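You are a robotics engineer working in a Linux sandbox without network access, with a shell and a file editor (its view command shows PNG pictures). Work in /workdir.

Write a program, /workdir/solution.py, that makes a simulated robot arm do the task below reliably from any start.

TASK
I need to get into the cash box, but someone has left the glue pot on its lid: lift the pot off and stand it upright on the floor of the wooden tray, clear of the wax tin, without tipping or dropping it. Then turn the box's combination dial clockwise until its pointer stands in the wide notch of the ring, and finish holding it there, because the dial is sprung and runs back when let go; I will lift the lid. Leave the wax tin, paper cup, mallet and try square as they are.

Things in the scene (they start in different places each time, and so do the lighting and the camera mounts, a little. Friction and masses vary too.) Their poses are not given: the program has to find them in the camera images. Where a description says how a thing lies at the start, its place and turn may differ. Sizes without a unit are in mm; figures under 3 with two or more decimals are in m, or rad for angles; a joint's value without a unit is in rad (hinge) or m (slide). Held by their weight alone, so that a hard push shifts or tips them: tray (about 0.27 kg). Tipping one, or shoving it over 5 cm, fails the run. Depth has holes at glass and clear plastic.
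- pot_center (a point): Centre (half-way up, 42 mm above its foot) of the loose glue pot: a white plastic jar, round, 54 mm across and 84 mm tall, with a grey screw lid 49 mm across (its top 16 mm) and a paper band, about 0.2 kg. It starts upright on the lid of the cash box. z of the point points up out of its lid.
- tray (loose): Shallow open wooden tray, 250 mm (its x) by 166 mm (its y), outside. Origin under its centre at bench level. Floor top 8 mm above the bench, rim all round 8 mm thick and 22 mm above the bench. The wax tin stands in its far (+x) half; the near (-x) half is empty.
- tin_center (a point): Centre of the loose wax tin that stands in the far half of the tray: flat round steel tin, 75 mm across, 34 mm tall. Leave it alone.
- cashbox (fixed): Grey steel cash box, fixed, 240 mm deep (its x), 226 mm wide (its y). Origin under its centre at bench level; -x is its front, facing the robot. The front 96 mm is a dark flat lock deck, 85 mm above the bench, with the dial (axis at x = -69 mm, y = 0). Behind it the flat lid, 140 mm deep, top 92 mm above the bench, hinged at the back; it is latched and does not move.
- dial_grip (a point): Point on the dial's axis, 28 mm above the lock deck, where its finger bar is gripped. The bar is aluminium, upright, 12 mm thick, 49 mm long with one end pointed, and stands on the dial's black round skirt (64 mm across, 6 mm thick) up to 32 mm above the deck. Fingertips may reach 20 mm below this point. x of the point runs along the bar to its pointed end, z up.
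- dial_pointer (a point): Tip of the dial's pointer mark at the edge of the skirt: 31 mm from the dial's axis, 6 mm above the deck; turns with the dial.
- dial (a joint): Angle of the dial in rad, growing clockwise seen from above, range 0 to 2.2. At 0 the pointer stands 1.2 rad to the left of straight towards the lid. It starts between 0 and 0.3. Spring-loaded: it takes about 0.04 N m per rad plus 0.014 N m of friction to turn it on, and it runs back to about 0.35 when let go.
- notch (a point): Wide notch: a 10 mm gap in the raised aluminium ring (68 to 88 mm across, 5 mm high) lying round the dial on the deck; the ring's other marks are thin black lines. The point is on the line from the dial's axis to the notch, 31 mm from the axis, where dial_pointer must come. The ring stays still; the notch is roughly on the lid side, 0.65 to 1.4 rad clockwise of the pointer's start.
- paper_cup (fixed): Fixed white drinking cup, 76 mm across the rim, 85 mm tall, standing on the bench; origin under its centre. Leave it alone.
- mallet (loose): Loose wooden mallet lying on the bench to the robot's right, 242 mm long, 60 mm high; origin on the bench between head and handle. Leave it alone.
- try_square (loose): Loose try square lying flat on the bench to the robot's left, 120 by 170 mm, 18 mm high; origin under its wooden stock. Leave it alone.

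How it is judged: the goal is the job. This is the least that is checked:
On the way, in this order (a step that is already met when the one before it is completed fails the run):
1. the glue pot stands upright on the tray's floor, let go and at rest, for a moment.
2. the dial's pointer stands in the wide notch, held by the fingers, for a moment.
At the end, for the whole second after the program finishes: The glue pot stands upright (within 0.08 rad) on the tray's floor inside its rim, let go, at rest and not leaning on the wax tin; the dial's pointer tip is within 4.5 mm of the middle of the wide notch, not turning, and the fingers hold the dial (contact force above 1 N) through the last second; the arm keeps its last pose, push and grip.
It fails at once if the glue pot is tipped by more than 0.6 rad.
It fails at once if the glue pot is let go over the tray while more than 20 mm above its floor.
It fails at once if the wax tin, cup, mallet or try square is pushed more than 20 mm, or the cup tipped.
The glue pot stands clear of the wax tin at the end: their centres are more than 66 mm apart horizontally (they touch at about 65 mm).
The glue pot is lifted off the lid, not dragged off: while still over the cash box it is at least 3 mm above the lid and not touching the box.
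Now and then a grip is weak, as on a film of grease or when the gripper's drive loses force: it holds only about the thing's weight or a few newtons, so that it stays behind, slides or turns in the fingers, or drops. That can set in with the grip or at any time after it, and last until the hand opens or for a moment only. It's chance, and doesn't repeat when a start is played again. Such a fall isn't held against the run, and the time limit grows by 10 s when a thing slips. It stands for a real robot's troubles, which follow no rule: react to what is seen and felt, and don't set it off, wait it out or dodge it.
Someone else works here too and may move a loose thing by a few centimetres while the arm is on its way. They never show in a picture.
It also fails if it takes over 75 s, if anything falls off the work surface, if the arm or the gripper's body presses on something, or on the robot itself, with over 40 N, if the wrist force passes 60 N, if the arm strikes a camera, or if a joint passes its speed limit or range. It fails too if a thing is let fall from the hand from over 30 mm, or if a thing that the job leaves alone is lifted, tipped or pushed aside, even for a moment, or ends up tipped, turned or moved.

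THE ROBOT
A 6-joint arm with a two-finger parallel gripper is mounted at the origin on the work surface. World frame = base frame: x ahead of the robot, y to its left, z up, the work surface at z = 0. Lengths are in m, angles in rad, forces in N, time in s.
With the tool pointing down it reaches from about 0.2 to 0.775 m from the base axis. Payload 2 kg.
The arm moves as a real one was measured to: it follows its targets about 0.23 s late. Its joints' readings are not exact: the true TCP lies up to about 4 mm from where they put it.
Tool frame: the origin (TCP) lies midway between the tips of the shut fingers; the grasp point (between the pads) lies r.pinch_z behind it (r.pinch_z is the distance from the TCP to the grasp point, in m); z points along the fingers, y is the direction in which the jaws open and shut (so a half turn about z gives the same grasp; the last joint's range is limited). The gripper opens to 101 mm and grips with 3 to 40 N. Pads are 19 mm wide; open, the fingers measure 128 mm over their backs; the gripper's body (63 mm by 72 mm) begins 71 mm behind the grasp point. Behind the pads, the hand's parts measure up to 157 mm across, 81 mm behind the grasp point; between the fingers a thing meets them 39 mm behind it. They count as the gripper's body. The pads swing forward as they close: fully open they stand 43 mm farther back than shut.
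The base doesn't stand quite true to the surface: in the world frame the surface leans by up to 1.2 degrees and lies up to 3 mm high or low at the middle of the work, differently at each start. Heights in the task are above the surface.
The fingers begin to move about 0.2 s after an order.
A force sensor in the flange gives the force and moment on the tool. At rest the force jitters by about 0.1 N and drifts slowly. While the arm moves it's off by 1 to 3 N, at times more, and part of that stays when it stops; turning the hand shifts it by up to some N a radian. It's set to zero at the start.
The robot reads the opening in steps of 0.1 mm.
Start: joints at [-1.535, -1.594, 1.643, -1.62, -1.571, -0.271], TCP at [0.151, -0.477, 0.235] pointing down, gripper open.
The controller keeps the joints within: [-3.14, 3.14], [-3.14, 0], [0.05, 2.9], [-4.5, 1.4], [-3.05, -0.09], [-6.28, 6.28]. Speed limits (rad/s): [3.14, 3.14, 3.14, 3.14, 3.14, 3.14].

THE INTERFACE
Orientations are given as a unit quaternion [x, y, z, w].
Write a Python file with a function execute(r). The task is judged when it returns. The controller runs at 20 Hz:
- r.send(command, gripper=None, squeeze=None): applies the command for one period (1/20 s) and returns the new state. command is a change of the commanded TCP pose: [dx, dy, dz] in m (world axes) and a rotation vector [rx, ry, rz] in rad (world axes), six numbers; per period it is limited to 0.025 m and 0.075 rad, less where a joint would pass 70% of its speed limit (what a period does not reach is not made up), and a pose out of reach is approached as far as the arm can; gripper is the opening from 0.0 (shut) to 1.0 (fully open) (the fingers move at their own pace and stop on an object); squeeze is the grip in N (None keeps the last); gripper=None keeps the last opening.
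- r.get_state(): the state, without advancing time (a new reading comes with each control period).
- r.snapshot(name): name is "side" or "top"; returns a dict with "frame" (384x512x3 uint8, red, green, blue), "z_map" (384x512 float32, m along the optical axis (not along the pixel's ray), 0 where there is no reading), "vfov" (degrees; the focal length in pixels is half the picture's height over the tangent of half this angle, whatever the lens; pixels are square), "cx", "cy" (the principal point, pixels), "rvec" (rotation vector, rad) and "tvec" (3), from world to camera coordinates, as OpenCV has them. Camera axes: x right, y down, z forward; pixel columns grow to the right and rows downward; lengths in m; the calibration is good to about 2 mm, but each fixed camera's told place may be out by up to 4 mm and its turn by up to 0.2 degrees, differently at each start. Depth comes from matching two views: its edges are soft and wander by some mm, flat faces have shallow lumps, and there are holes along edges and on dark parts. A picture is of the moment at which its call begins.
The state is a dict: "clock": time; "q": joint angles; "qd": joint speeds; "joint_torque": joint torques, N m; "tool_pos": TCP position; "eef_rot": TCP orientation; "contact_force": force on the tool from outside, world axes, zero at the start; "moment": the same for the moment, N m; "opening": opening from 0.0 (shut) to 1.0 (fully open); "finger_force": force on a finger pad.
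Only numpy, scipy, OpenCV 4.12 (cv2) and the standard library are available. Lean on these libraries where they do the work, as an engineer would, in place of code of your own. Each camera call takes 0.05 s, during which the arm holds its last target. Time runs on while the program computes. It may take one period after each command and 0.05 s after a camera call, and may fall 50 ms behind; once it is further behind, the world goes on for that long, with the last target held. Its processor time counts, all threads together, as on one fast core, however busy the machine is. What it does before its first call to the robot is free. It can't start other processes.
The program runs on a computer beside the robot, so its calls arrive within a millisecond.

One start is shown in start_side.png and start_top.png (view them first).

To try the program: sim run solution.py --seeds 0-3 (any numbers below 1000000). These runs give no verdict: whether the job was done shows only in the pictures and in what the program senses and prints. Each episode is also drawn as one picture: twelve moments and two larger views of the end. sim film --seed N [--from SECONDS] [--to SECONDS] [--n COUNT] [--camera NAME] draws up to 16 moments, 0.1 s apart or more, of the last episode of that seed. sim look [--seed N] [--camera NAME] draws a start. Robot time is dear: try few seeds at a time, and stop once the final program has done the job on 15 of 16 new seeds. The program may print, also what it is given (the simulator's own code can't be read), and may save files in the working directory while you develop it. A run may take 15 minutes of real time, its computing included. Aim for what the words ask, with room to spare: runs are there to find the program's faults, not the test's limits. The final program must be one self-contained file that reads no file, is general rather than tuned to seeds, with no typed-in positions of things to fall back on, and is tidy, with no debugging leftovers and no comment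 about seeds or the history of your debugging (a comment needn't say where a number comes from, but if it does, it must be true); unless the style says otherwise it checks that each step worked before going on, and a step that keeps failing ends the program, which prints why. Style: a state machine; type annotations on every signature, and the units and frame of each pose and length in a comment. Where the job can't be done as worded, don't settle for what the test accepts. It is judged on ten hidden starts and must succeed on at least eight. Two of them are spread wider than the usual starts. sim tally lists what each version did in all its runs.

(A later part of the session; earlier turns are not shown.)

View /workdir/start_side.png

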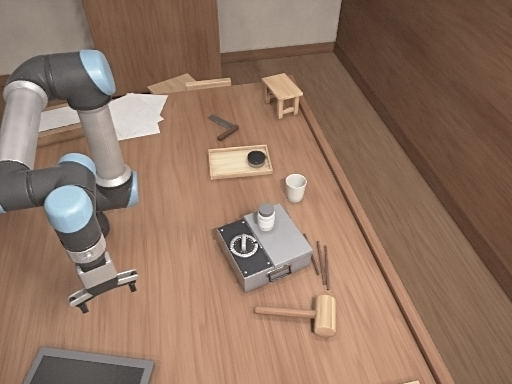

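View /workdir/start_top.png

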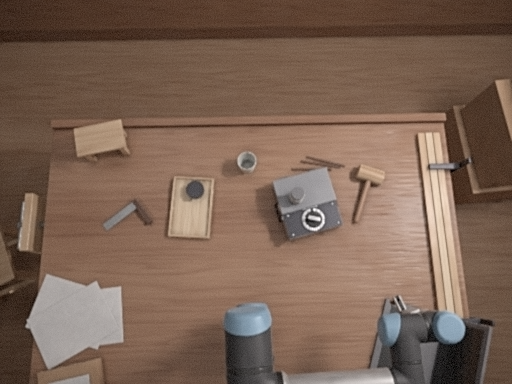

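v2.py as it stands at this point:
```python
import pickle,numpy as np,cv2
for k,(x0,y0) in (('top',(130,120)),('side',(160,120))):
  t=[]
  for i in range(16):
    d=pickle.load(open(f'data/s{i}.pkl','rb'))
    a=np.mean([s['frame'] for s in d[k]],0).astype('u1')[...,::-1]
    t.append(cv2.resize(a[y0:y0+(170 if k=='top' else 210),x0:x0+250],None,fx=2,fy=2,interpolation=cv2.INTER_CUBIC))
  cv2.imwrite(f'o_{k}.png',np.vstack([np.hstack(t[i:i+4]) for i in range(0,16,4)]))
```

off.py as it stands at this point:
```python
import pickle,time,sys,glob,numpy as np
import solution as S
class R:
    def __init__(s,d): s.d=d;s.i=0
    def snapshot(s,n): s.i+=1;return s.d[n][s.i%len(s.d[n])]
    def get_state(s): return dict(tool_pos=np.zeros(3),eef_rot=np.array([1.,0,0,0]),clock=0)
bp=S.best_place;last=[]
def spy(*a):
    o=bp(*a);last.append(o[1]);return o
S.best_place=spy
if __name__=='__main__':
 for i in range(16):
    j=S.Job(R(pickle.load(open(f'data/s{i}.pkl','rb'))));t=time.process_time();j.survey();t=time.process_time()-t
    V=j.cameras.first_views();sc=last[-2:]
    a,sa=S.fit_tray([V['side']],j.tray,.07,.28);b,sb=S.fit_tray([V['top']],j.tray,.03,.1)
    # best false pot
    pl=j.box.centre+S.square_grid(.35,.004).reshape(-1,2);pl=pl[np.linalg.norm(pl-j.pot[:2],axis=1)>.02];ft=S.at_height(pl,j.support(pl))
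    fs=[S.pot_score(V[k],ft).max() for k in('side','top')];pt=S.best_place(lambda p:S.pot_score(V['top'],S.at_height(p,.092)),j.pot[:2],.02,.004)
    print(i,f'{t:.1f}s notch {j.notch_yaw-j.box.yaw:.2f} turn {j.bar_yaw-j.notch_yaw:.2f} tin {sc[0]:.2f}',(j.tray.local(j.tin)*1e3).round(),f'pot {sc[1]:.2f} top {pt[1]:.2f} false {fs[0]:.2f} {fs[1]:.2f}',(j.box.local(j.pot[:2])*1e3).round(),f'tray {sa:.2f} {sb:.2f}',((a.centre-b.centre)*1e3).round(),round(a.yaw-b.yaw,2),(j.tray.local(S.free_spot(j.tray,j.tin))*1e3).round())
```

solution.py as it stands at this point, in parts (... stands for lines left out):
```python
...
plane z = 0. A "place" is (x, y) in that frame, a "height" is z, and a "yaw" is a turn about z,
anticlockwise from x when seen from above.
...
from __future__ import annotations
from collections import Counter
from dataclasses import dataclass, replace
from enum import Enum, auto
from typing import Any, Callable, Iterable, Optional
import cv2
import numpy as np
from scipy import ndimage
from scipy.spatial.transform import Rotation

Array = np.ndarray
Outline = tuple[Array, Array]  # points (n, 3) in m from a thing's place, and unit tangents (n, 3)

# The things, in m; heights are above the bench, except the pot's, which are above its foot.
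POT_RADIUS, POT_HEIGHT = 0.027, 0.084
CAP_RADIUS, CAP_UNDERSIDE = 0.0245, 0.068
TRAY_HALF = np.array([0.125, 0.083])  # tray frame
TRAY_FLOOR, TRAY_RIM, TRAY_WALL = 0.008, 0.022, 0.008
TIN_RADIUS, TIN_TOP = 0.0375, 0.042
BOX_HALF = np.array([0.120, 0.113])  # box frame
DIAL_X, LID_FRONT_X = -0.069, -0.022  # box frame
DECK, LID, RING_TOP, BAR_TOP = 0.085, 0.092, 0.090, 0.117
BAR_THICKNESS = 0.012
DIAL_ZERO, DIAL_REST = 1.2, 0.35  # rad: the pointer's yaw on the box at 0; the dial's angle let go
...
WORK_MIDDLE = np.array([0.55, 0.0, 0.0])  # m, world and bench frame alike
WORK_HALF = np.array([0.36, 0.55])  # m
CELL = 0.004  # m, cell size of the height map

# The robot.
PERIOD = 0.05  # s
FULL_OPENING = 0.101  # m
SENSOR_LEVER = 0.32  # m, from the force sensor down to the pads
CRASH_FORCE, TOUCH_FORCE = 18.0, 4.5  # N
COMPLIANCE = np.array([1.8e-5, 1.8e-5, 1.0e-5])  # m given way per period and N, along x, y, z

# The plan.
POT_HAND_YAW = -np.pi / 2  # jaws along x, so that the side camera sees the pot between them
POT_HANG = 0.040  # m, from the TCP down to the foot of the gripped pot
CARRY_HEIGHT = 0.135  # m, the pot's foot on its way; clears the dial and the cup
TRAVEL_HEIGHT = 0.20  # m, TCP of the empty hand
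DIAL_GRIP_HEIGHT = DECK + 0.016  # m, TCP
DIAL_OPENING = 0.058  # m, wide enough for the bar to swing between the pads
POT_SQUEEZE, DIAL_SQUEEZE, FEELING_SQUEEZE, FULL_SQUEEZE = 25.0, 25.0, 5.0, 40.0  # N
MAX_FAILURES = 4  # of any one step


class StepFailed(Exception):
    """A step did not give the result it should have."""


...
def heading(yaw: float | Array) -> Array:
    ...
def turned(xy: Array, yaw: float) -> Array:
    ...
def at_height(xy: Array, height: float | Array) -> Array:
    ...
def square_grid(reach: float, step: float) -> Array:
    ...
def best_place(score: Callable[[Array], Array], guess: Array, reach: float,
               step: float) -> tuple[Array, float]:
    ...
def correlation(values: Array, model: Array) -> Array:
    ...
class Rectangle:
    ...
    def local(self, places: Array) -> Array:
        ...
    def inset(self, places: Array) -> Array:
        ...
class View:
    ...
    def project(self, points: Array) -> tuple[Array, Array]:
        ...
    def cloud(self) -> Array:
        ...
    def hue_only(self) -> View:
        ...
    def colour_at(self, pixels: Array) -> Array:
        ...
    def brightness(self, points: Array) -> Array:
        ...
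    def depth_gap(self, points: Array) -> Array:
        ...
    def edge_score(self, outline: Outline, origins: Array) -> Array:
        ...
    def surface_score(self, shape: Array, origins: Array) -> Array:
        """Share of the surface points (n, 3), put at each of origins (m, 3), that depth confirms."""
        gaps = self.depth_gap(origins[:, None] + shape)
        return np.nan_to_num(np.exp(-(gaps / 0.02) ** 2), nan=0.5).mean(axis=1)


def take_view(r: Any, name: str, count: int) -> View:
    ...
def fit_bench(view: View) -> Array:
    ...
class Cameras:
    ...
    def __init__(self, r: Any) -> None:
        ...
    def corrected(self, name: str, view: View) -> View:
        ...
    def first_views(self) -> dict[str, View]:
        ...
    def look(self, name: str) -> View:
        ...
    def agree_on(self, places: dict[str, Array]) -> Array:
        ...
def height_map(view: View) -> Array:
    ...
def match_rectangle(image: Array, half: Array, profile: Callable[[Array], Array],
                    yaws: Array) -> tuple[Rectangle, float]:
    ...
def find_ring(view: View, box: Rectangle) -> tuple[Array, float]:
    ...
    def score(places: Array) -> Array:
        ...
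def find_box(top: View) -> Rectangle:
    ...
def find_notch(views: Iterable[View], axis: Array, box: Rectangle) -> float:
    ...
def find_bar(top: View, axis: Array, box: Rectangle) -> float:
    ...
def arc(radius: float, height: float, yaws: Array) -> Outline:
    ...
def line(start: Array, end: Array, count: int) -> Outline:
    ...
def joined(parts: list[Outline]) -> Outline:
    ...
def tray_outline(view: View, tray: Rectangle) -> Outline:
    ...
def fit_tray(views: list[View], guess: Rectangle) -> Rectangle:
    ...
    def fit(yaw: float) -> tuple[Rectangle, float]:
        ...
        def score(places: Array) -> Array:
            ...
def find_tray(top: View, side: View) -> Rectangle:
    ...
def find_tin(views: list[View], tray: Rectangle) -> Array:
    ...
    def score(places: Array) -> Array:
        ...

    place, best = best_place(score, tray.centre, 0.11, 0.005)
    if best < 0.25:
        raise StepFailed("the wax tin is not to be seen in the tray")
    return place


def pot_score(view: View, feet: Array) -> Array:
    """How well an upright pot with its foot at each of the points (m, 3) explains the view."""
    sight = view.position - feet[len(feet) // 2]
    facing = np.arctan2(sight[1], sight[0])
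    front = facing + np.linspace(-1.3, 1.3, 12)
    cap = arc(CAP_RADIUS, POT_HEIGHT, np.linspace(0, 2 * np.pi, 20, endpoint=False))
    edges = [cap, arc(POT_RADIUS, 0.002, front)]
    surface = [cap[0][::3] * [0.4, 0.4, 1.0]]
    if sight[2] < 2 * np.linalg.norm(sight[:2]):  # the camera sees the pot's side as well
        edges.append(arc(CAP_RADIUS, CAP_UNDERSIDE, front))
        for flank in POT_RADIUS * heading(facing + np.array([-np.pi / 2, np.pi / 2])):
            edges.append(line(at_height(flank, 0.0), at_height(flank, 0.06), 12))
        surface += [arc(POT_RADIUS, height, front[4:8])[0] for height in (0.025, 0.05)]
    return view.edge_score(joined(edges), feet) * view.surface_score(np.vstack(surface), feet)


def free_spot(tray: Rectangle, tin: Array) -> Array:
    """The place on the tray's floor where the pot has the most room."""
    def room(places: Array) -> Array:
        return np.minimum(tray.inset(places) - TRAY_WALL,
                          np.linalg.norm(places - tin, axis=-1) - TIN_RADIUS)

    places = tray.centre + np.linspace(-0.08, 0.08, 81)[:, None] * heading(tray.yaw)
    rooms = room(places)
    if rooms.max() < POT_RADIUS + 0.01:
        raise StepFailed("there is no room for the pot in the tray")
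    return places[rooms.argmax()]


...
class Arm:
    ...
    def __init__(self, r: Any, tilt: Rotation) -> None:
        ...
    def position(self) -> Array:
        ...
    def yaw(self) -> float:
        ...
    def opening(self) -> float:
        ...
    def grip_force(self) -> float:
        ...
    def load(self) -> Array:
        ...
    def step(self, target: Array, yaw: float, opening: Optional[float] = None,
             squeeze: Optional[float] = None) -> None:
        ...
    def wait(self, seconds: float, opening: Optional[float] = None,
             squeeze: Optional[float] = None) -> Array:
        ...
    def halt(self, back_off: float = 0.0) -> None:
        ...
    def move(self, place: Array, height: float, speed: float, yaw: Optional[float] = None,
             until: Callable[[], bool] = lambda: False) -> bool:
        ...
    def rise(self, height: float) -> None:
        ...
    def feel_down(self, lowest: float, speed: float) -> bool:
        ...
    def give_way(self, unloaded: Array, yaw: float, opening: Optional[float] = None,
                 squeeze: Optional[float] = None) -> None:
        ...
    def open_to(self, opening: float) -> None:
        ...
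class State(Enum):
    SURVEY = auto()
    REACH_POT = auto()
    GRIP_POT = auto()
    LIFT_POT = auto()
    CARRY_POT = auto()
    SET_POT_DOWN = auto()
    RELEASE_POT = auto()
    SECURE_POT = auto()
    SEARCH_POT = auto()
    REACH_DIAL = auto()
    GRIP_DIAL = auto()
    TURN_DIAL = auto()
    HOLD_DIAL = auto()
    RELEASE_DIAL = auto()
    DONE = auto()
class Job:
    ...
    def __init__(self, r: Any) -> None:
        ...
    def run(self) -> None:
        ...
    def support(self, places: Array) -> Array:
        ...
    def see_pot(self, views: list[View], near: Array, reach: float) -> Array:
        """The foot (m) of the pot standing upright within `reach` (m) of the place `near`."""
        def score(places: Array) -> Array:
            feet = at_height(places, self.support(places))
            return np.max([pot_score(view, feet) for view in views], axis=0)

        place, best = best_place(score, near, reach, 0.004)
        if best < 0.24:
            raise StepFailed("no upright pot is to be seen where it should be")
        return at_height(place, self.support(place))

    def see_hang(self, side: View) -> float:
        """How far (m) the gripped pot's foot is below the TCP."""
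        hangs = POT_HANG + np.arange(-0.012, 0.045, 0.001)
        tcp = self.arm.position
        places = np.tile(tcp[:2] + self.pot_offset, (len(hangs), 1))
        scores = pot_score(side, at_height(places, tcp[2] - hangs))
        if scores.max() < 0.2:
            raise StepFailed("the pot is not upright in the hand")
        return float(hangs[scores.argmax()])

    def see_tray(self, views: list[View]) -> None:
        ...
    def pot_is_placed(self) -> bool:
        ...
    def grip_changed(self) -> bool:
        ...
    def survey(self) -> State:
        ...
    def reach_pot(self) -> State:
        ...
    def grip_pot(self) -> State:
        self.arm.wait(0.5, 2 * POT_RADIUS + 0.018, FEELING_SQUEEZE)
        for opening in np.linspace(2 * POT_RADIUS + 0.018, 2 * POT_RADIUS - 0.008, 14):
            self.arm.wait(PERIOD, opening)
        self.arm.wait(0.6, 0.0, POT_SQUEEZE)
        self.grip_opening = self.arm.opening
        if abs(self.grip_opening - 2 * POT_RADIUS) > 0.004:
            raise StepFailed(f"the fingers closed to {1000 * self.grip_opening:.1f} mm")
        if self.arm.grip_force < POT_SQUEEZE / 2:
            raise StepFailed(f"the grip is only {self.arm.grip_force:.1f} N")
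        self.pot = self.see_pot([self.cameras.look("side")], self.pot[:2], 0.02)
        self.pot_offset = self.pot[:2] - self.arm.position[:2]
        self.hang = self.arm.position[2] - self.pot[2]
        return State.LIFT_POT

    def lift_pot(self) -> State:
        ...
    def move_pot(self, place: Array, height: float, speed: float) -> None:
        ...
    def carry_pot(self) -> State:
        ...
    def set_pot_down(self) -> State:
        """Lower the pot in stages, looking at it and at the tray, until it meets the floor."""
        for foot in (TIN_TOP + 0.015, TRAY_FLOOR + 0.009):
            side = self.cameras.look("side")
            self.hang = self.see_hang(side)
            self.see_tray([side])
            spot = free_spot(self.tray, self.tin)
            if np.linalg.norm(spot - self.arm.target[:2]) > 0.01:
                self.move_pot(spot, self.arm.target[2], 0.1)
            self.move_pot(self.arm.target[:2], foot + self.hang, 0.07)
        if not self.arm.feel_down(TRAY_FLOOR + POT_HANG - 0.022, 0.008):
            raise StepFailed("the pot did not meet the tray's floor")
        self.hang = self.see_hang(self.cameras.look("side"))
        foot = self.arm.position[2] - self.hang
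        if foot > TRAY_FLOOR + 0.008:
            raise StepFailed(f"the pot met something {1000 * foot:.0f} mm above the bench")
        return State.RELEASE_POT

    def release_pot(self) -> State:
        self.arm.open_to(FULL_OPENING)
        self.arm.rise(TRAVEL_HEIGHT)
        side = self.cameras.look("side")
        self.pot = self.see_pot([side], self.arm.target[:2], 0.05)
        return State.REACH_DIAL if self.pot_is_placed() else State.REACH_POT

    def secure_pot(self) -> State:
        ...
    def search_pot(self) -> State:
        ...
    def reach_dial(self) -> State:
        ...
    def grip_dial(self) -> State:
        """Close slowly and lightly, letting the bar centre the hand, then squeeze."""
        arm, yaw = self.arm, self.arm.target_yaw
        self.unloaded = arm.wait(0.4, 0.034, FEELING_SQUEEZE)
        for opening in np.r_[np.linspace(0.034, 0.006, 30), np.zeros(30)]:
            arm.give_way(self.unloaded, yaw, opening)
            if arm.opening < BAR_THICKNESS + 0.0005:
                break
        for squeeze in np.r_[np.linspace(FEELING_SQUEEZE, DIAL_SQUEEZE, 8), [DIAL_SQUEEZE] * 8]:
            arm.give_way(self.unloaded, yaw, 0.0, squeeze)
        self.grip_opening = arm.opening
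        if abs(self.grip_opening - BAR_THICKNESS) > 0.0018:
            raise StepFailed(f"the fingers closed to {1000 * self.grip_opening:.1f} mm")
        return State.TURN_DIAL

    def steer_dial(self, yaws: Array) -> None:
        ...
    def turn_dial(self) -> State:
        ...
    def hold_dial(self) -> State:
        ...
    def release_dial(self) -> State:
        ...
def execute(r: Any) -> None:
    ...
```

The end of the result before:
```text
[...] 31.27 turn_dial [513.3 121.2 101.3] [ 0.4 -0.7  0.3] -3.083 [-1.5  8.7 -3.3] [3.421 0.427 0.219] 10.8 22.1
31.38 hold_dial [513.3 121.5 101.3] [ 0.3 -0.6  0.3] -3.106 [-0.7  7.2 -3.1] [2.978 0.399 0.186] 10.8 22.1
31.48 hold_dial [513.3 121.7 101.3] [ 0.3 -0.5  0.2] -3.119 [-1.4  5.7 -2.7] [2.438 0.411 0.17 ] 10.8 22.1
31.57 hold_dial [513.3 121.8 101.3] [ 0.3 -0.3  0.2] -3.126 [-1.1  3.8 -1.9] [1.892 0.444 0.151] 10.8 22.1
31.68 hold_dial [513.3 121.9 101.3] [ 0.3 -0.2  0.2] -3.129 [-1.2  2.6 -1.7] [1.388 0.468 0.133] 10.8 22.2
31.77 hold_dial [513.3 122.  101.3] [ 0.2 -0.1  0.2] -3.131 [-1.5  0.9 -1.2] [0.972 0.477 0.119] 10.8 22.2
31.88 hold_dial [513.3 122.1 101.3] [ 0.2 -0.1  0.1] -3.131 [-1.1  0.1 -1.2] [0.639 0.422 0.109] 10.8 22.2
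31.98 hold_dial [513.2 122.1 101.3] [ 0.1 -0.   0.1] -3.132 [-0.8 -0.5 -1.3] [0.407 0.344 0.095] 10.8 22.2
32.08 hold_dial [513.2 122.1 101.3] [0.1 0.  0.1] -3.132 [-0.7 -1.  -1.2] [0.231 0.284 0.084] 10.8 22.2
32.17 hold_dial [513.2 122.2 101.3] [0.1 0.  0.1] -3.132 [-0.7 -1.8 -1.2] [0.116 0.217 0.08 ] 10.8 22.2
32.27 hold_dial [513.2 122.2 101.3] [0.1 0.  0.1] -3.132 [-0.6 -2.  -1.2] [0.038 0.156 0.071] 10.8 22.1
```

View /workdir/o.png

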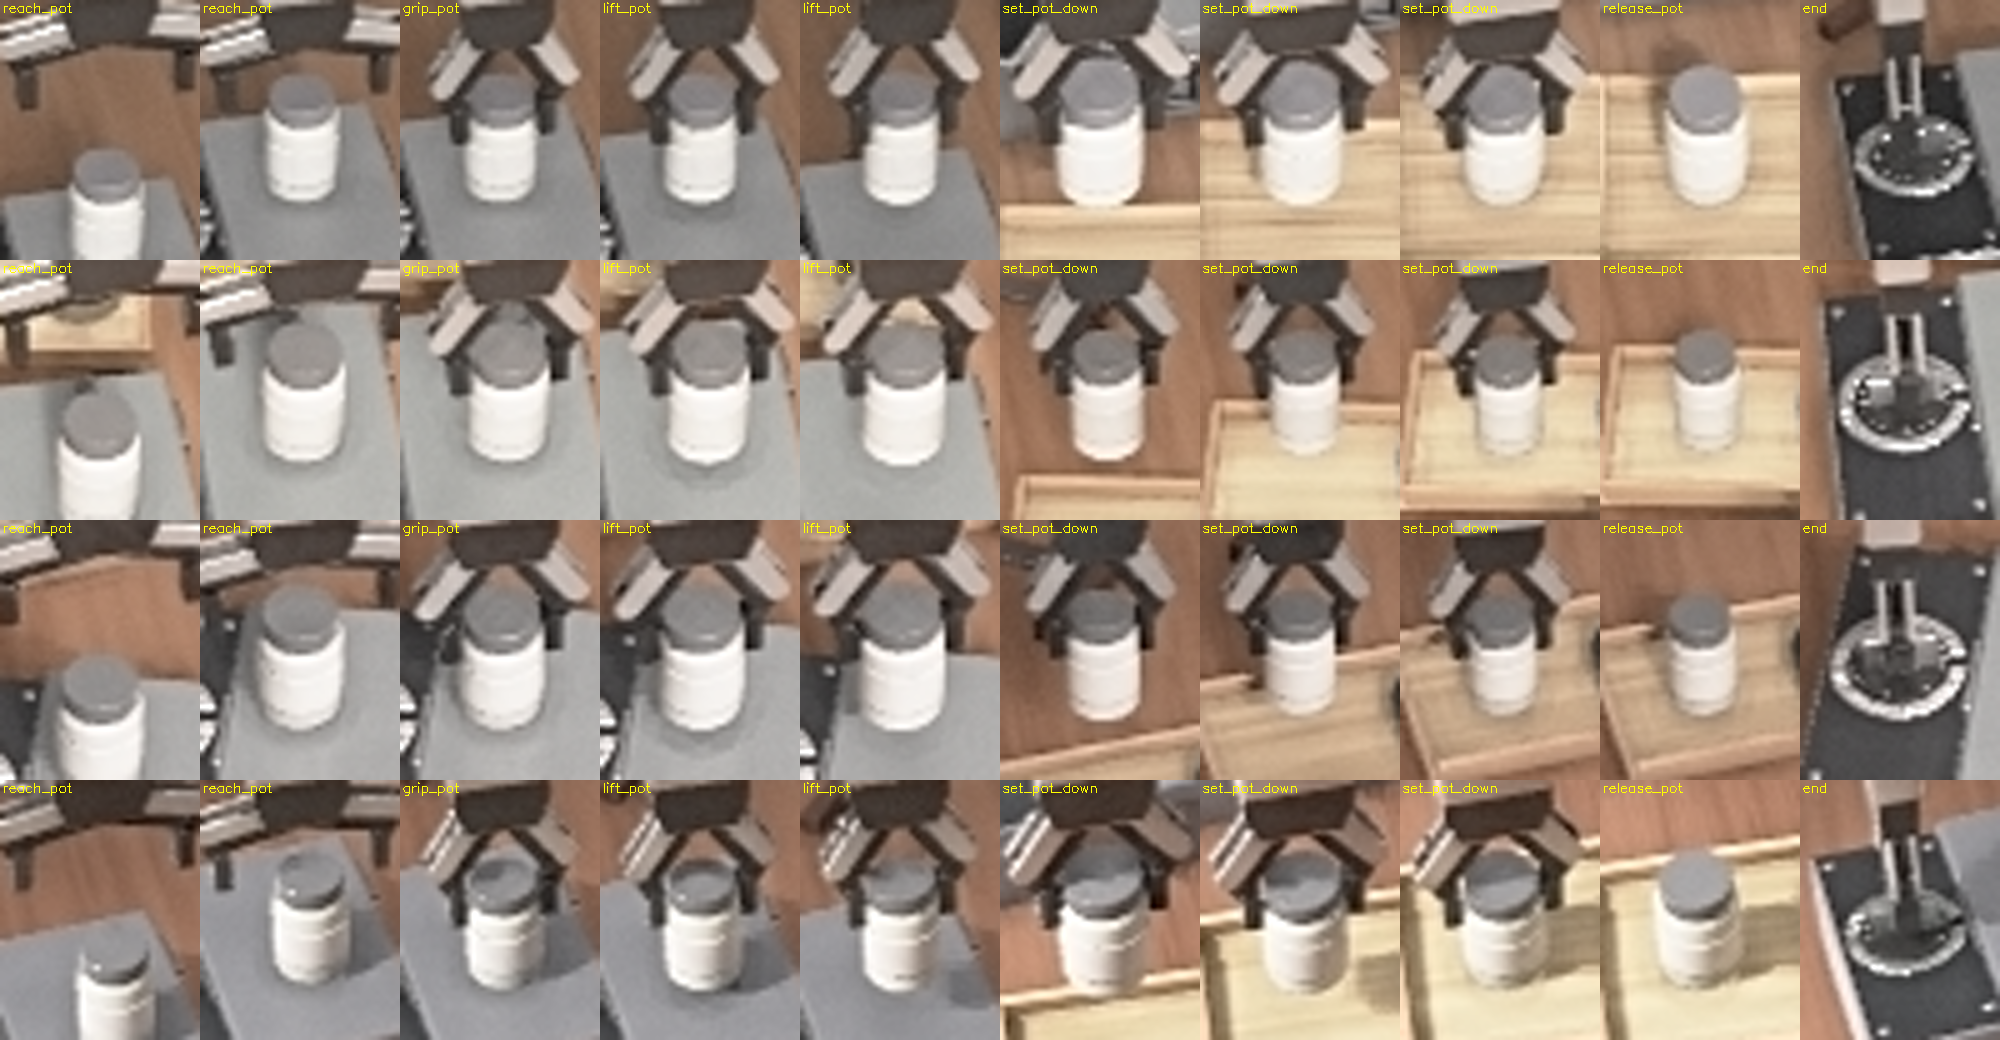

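```bash
cd /workdir; cat > t9.py <<'E'
from off import *
from solution import *
for i in range(16):
    j=S.Job(R(pickle.load(open(f'data/s{i}.pkl','rb'))));j.survey()
    v=j.cameras.first_views()['side'];p=j.pot;sight=v.position-p;fa=np.arctan2(sight[1],sight[0]);fr=fa+np.linspace(-1,1,16)
    dz=np.arange(-.008,.008,.0005);O=at_height(np.tile(p[:2],(len(dz),1)),p[2]+dz)
    print(i,[(round(1e3*dz[s.argmax()],1).item(),round(s.max(),2).item()) for s in (v.edge_score(o,O).astype(float) for o in (arc(CAP_RADIUS,POT_HEIGHT,fr+np.pi),arc(CAP_RADIUS,POT_HEIGHT,fr),arc(CAP_RADIUS,.068,fr),arc(POT_RADIUS,.002,fr)))])
E
python3 t9.py
```

```text
0 [(-2.0, 0.32), (-2.0, 0.37), (2.0, 0.67), (-0.5, 0.48)]
1 [(-1.5, 0.36), (-3.5, 0.28), (2.0, 0.62), (-0.5, 0.54)]
2 [(-2.0, 0.37), (-2.5, 0.3), (1.0, 0.68), (-1.0, 0.51)]
3 [(-2.5, 0.44), (2.0, 0.28), (0.5, 0.59), (0.0, 0.6)]
4 [(0.5, 0.3), (-0.5, 0.52), (2.0, 0.68), (0.5, 0.4)]
5 [(-0.5, 0.36), (-3.5, 0.32), (2.0, 0.66), (-0.5, 0.57)]
6 [(-1.0, 0.35), (-3.5, 0.34), (1.5, 0.66), (-1.0, 0.57)]
7 [(-1.0, 0.29), (-0.5, 0.5), (2.5, 0.64), (0.0, 0.46)]
8 [(5.5, 0.32), (-3.5, 0.29), (0.5, 0.57), (-2.0, 0.58)]
9 [(-1.0, 0.39), (-8.0, 0.35), (2.5, 0.6), (-0.5, 0.49)]
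10 [(-1.0, 0.33), (-3.0, 0.29), (1.0, 0.63), (-1.0, 0.55)]
11 [(2.0, 0.45), (-8.0, 0.49), (3.5, 0.71), (2.5, 0.43)]
12 [(0.5, 0.59), (-5.0, 0.32), (2.0, 0.57), (0.5, 0.52)]
13 [(-1.5, 0.35), (-2.0, 0.38), (1.0, 0.7), (-0.5, 0.55)]
14 [(2.5, 0.27), (-8.0, 0.48), (3.5, 0.66), (2.5, 0.49)]
15 [(-1.5, 0.1), (-1.5, 0.49), (2.5, 0.71), (0.5, 0.46)]
```

```bash
cd /workdir; python3 - <<'E'
s=open('solution.py').read()
s=s.replace("CAP_RADIUS, CAP_UNDERSIDE = 0.0245, 0.068","CAP_RADIUS, CAP_SEAM = 0.0245, 0.070  # the seam is where grey meets white, seen from the side")
s=s.replace("np.exp(-(gaps / 0.02) ** 2)","np.exp(-(gaps / 0.025) ** 4)")
a=s.index('def pot_score');b=s.index('def free_spot')
s=s[:a]+'''def pot_front(view: View, foot: Array) -> Array:
    """Yaws round the side of a pot at `foot` (m) that faces the camera, from left to right."""
    sight = view.position - foot
    return np.arctan2(sight[1], sight[0]) + np.linspace(-1.2, 1.2, 13)


def pot_score(view: View, feet: Array) -> Array:
    """How well an upright pot with its foot at each of the points (m, 3) explains the view."""
    middle = feet[len(feet) // 2]
    sight, front = view.position - middle, pot_front(view, middle)
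    edges = [arc(CAP_RADIUS, POT_HEIGHT, front + np.pi), arc(POT_RADIUS, 0.002, front),
             arc(CAP_RADIUS, CAP_SEAM, front)]
    surface = [arc(0.4 * CAP_RADIUS, POT_HEIGHT, np.arange(7) * 2 * np.pi / 7)[0]]
    if sight[2] < 2 * np.linalg.norm(sight[:2]):  # the camera sees the pot's flanks as well
        for flank in POT_RADIUS * heading(front.mean() + np.array([-np.pi / 2, np.pi / 2])):
            edges.append(line(at_height(flank, 0.0), at_height(flank, 0.06), 10))
        surface += [arc(POT_RADIUS, height, front[4:9])[0] for height in (0.025, 0.05)]
    return view.edge_score(joined(edges), feet) * view.surface_score(np.vstack(surface), feet)


'''+s[b:]
s=s.replace('''        places = np.tile(tcp[:2] + self.pot_offset, (len(hangs), 1))
        scores = pot_score(side, at_height(places, tcp[2] - hangs))
        if scores.max() < 0.2:
            raise StepFailed("the pot is not upright in the hand")
        return float(hangs[scores.argmax()])
''','''        feet = at_height(np.tile(tcp[:2] + self.pot_offset, (len(hangs), 1)), tcp[2] - hangs)
        scores = pot_score(side, feet)
        if scores.max() < POT_SEEN:
            raise StepFailed("the pot is not upright in the hand")
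        # Of the pot's edges only the seam looks the same against every background.
        seam = side.edge_score(arc(CAP_RADIUS, CAP_SEAM, pot_front(side, tcp)), feet)
        close = np.abs(hangs - hangs[scores.argmax()]) < 0.006
        return float(hangs[np.argmax(seam * close)])
''')
s=s.replace("if best < 0.24:","if best < POT_SEEN:")
s=s.replace("MAX_FAILURES = 4","POT_SEEN = 0.25  # least pot_score that counts as a pot\nMAX_FAILURES = 4")
s=s.replace('''        self.pot = self.see_pot([self.cameras.look("side")], self.pot[:2], 0.02)
        self.pot_offset = self.pot[:2] - self.arm.position[:2]
        self.hang = self.arm.position[2] - self.pot[2]
''','''        side = self.cameras.look("side")
        self.pot = self.see_pot([side], self.pot[:2], 0.02)
        self.pot_offset = self.pot[:2] - self.arm.position[:2]
        self.hang = self.see_hang(side)
''')
s=s.replace("if abs(self.grip_opening - BAR_THICKNESS) > 0.0018:","if not -0.003 < self.grip_opening - BAR_THICKNESS < 0.001:")
s=s.replace("[1.8e-5, 1.8e-5, 1.0e-5]","[2.2e-5, 2.2e-5, 1.0e-5]")
open('solution.py','w').write(s)
w=open('wrap.txt').read()
w=w.replace("n=len(os.listdir('logs'));","n=int.from_bytes(os.urandom(2),'big');")
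w=w.replace("f'H{o*1e3:.0f}'","f'H{o*1e3:.0f}/{ps[-1]:.2f}'").replace("global best_place","global best_place,pot_score").replace("    best_place=spy\n","    best_place=spy\n    pf=pot_score;ps=[]\n    def pot_score(*a):\n        o=pf(*a);ps.append(o.max());return o\n")
open('wrap.txt','w').write(w)
o=open('off.py').read()
o=o.replace("    a,sa=S.fit_tray([V['side']],j.tray,.07,.28);b,sb=S.fit_tray([V['top']],j.tray,.03,.1)\n","    a=S.fit_tray([V['side']],j.tray);b=S.fit_tray([V['top']],j.tray);sa=sb=0\n")
open('off.py','w').write(o)
E
python3 off.py | cut -c1-110; cat solution.py wrap.txt > dev.py; sim run dev.py --seeds 16-23
```

```text
0 1.4s notch 0.21 turn 0.97 tin 0.96 [ 64. -13.] pot 0.46 top 0.29 false 0.20 0.15 [28. 29.] tray 0.00 0.00 [0
1 1.4s notch -0.03 turn 1.05 tin 1.18 [67. -7.] pot 0.49 top 0.29 false 0.22 0.16 [ 52. -10.] tray 0.00 0.00 [
2 1.4s notch -0.01 turn 0.94 tin 1.12 [ 69. -18.] pot 0.47 top 0.33 false 0.19 0.26 [58. 56.] tray 0.00 0.00 [
3 1.4s notch 0.03 turn 0.88 tin 1.11 [66.  9.] pot 0.49 top 0.31 false 0.20 0.13 [48. 30.] tray 0.00 0.00 [-1.
4 1.3s notch 0.00 turn 1.15 tin 1.07 [ 64. -15.] pot 0.43 top 0.37 false 0.23 0.17 [ 58. -15.] tray 0.00 0.00 
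5 1.3s notch 0.02 turn 1.14 tin 1.19 [66.  7.] pot 0.51 top 0.43 false 0.19 0.14 [63. 47.] tray 0.00 0.00 [3. 
6 1.3s notch -0.09 turn 1.23 tin 1.05 [68.  6.] pot 0.46 top 0.33 false 0.21 0.16 [44.  5.] tray 0.00 0.00 [2.
7 1.3s notch -0.19 turn 1.35 tin 1.00 [61. 16.] pot 0.46 top 0.24 false 0.20 0.15 [66. 35.] tray 0.00 0.00 [4.
8 1.3s notch -0.11 turn 1.22 tin 1.01 [65.  2.] pot 0.49 top 0.30 false 0.20 0.16 [33. 37.] tray 0.00 0.00 [-1
9 1.3s notch 0.09 turn 1.02 tin 1.13 [67. 13.] pot 0.46 top 0.29 false 0.21 0.17 [ 34. -39.] tray 0.00 0.00 [-
10 1.3s notch 0.04 turn 0.89 tin 0.74 [ 67. -21.] pot 0.50 top 0.26 false 0.17 0.18 [57. 35.] tray 0.00 0.00 [
11 1.3s notch -0.12 turn 1.04 tin 1.08 [ 71. -11.] pot 0.45 top 0.36 false 0.20 0.13 [37. -7.] tray 0.00 0.00 
12 1.3s notch -0.18 turn 1.19 tin 1.15 [ 69. -13.] pot 0.43 top 0.36 false 0.19 0.16 [54. 58.] tray 0.00 0.00 
13 1.3s notch 0.12 turn 0.78 tin 1.11 [67. 23.] pot 0.52 top 0.36 false 0.21 0.13 [54. -7.] tray 0.00 0.00 [0.
14 1.3s notch -0.19 turn 1.13 tin 1.07 [60. 15.] pot 0.41 top 0.35 false 0.19 0.15 [42. 33.] tray 0.00 0.00 [-
15 1.3s notch 0.07 turn 0.87 tin 1.06 [61. -2.] pot 0.44 top 0.27 false 0.19 0.17 [ 63. -50.] tray 0.00 0.00 [
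seed 16: ran (38.09 s, 0.84 s of it while the program computed)
  peaks (forces smoothed over 0.04 s; joint_speed as a share of its limit): {'wrist_N': 12.94, 'joint_speed': 0.38}
  printed:
    Done: the pot stands in the tray and the dial is held in the notch.
    
     0.0 survey P[507 264  92]0.47 | 1.0 reach_pot P[508 264  92]0.42 P[507 262  92]0.43 | 7.6 grip_pot P[503 263  92]0.46 H41/0.46 | 9.5 lift_pot H41/0.48 H41/0.60 | 11.6 carry_pot 
     15.8 set_pot_down H38/0.44 T[ 538 -307]0.18,0.58 H38/0.46 T[ 538 -304]0.18,0.53 H37/0.38 | 20.8 release_pot P[ 491 -315    8]0.43 
     23.2 reach_dial | 29.7 grip_dial | 32.6 turn_dial | 35.6 hold_dial
    END open 11.1 grip 22 Mz 0.176 dialshift [-0.1  4. ] turn 1.28 pot in tray [-48.  -2.] tin 109
    log 19335
seed 17: ran (35.82 s, 0.87 s of it while the program computed)
  peaks (forces smoothed over 0.04 s; joint_speed as a share of its limit): {'wrist_N': 15.81, 'joint_speed': 0.27}
  printed:
    Done: the pot stands in the tray and the dial is held in the notch.
    
     0.0 survey P[ 674 -186   92]0.43 | 1.0 reach_pot P[ 674 -186   92]0.44 P[ 674 -186   92]0.43 | 6.8 grip_pot P[ 667 -184   92]0.46 H41/0.46 | 8.7 lift_pot H41/0.48 H41/0.52 | 10.8 carry_pot 
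     13.5 set_pot_down H44/0.50 T[550 100]0.21,0.67 H44/0.41 T[550 100]0.20,0.67 H44/0.40 | 19.1 release_pot P[500  96   8]0.35 
     21.5 reach_dial | 27.0 grip_dial | 30.6 turn_dial | 33.4 hold_dial
    END open 11.0 grip 22 Mz -0.010 dialshift [ 6.2 -4.3] turn 1.21 pot in tray [-50.  -0.] tin 120
    log 24459
seed 18: ran (37.21 s, 0.81 s of it while the program computed)
  peaks (forces smoothed over 0.04 s; joint_speed as a share of its limit): {'wrist_N': 15.76, 'joint_speed': 0.37}
  printed:
    Done: the pot stands in the tray and the dial is held in the notch.
    
     0.0 survey P[578 298  92]0.52 | 1.0 reach_pot P[578 298  92]0.57 P[578 298  92]0.51 | 7.9 grip_pot P[577 298  92]0.52 H41/0.52 | 9.8 lift_pot H41/0.51 H41/0.47 | 11.9 carry_pot 
     16.1 set_pot_down H41/0.44 T[ 439 -250]0.19,0.61 H41/0.34 T[ 439 -249]0.19,0.61 H41/0.42 | 21.1 release_pot P[ 394 -249    8]0.38 
     23.5 reach_dial | 30.0 grip_dial | 33.0 turn_dial | 34.8 hold_dial
    END open 11.0 grip 22 Mz 0.129 dialshift [ 2.8 -2.7] turn 0.76 pot in tray [-45.   2.] tin 112
    log 58998
seed 19: ran (35.66 s, 0.81 s of it while the program computed)
  peaks (forces smoothed over 0.04 s; joint_speed as a share of its limit): {'wrist_N': 8.96, 'joint_speed': 0.35}
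  printed:
    Done: the pot stands in the tray and the dial is held in the notch.
    
     0.0 survey P[688 199  92]0.47 | 1.0 reach_pot P[688 199  92]0.47 P[689 199  92]0.46 | 7.8 grip_pot P[686 200  92]0.52 H40/0.51 | 9.7 lift_pot H40/0.54 H41/0.54 | 11.8 carry_pot 
     14.8 set_pot_down H38/0.57 T[ 638 -159]0.15,0.61 H39/0.43 T[ 638 -159]0.15,0.62 H37/0.41 | 19.7 release_pot P[ 590 -159    8]0.32 
     22.1 reach_dial | 27.9 grip_dial | 30.5 turn_dial | 33.3 hold_dial
    END open 11.0 grip 22 Mz 0.050 dialshift [ 1.2 -0.3] turn 1.20 pot in tray [-47.   1.] tin 111
    log 1252
seed 20: ran (33.99 s, 0.94 s of it while the program computed)
  peaks (forces smoothed over 0.04 s; joint_speed as a share of its limit): {'wrist_N': 15.91, 'joint_speed': 0.37}
  printed:
    Done: the pot stands in the tray and the dial is held in the notch.
    
     0.0 survey P[637  47  92]0.39 | 1.1 reach_pot P[636  46  92]0.47 P[636  46  92]0.41 | 7.3 grip_pot P[634  47  92]0.53 H40/0.53 | 9.2 lift_pot H40/0.55 H41/0.55 | 11.3 carry_pot 
     13.7 set_pot_down H38/0.55 T[ 532 -169]0.17,0.63 H37/0.45 T[ 533 -169]0.16,0.63 H37/0.45 | 18.6 release_pot P[ 482 -177    8]0.40 
     21.0 reach_dial | 26.4 grip_dial | 29.0 turn_dial | 31.5 hold_dial
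    END open 11.0 grip 22 Mz -0.076 dialshift [-3.   7.2] turn 1.08 pot in tray [-51.   4.] tin 109
    log 35121
seed 21: ran (36.32 s, 0.82 s of it while the program computed)
  peaks (forces smoothed over 0.04 s; joint_speed as a share of its limit): {'wrist_N': 13.38, 'joint_speed': 0.27}
  printed:
    Done: the pot stands in the tray and the dial is held in the notch.
    
     0.0 survey P[ 659 -216   92]0.43 | 1.0 reach_pot P[ 660 -213   92]0.45 P[ 659 -214   92]0.49 | 6.7 grip_pot P[ 659 -216   92]0.51 H39/0.51 | 8.6 lift_pot H40/0.54 H40/0.55 | 10.7 carry_pot 
     15.0 set_pot_down H42/0.50 T[497 337]0.17,0.71 H42/0.36 T[497 337]0.17,0.70 H42/0.36 | 20.3 release_pot P[450 341   8]0.31 
     22.8 reach_dial | 29.3 grip_dial | 32.2 turn_dial | 33.9 hold_dial
    END open 11.1 grip 22 Mz -0.002 dialshift [ 1.6 -2.7] turn 0.74 pot in tray [-46.  -6.] tin 112
    log 42408
seed 22: ran (36.56 s, 0.76 s of it while the program computed)
  peaks (forces smoothed over 0.04 s; joint_speed as a share of its limit): {'wrist_N': 12.68, 'joint_speed': 0.34}
  printed:
    Done: the pot stands in the tray and the dial is held in the notch.
    
     0.0 survey P[607 233  92]0.42 | 1.0 reach_pot P[607 237  92]0.43 P[607 236  92]0.42 | 7.7 grip_pot P[604 237  92]0.51 H42/0.51 | 9.6 lift_pot H42/0.44 H42/0.44 | 11.8 carry_pot 
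     15.2 set_pot_down H41/0.50 T[ 485 -171]0.19,0.48 H40/0.44 T[ 485 -171]0.18,0.49 H39/0.41 | 20.3 release_pot P[ 433 -177    8]0.36 
     22.7 reach_dial | 28.8 grip_dial | 31.6 turn_dial | 34.2 hold_dial
    END open 11.0 grip 22 Mz 0.049 dialshift [-0.2  2.9] turn 1.13 pot in tray [-52.   2.] tin 113
    log 12566
seed 23: ran (37.73 s, 0.82 s of it while the program computed)
  peaks (forces smoothed over 0.04 s; joint_speed as a share of its limit): {'wrist_N': 13.78, 'joint_speed': 0.27}
  printed:
    Done: the pot stands in the tray and the dial is held in the notch.
    
     0.0 survey P[ 670 -227   92]0.48 | 1.0 reach_pot P[ 670 -227   92]0.48 P[ 670 -227   92]0.54 | 6.7 grip_pot P[ 668 -227   92]0.50 H42/0.50 | 8.6 lift_pot H43/0.55 H40/0.52 | 10.7 carry_pot 
     15.2 set_pot_down H45/0.41 T[477 332]0.20,0.67 H44/0.42 T[477 332]0.19,0.68 H46/0.37 | 20.8 release_pot P[428 335   8]0.32 
     23.2 reach_dial | 29.7 grip_dial | 32.6 turn_dial | 35.3 hold_dial
    END open 11.1 grip 22 Mz -0.035 dialshift [0.7 4.1] turn 1.17 pot in tray [-49.  -4.] tin 116
    log 9554
seed 16 drawn, picture: /workdir/pics/film_29_16.png
seed 17 drawn, picture: /workdir/pics/film_29_17.png
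seed 18 drawn, picture: /workdir/pics/film_29_18.png
seed 19 drawn, picture: /workdir/pics/film_29_19.png
seed 20 drawn, picture: /workdir/pics/film_29_20.png
seed 21 drawn, picture: /workdir/pics/film_29_21.png
seed 22 drawn, picture: /workdir/pics/film_29_22.png
seed 23 drawn, picture: /workdir/pics/film_29_23.png
8 run
```

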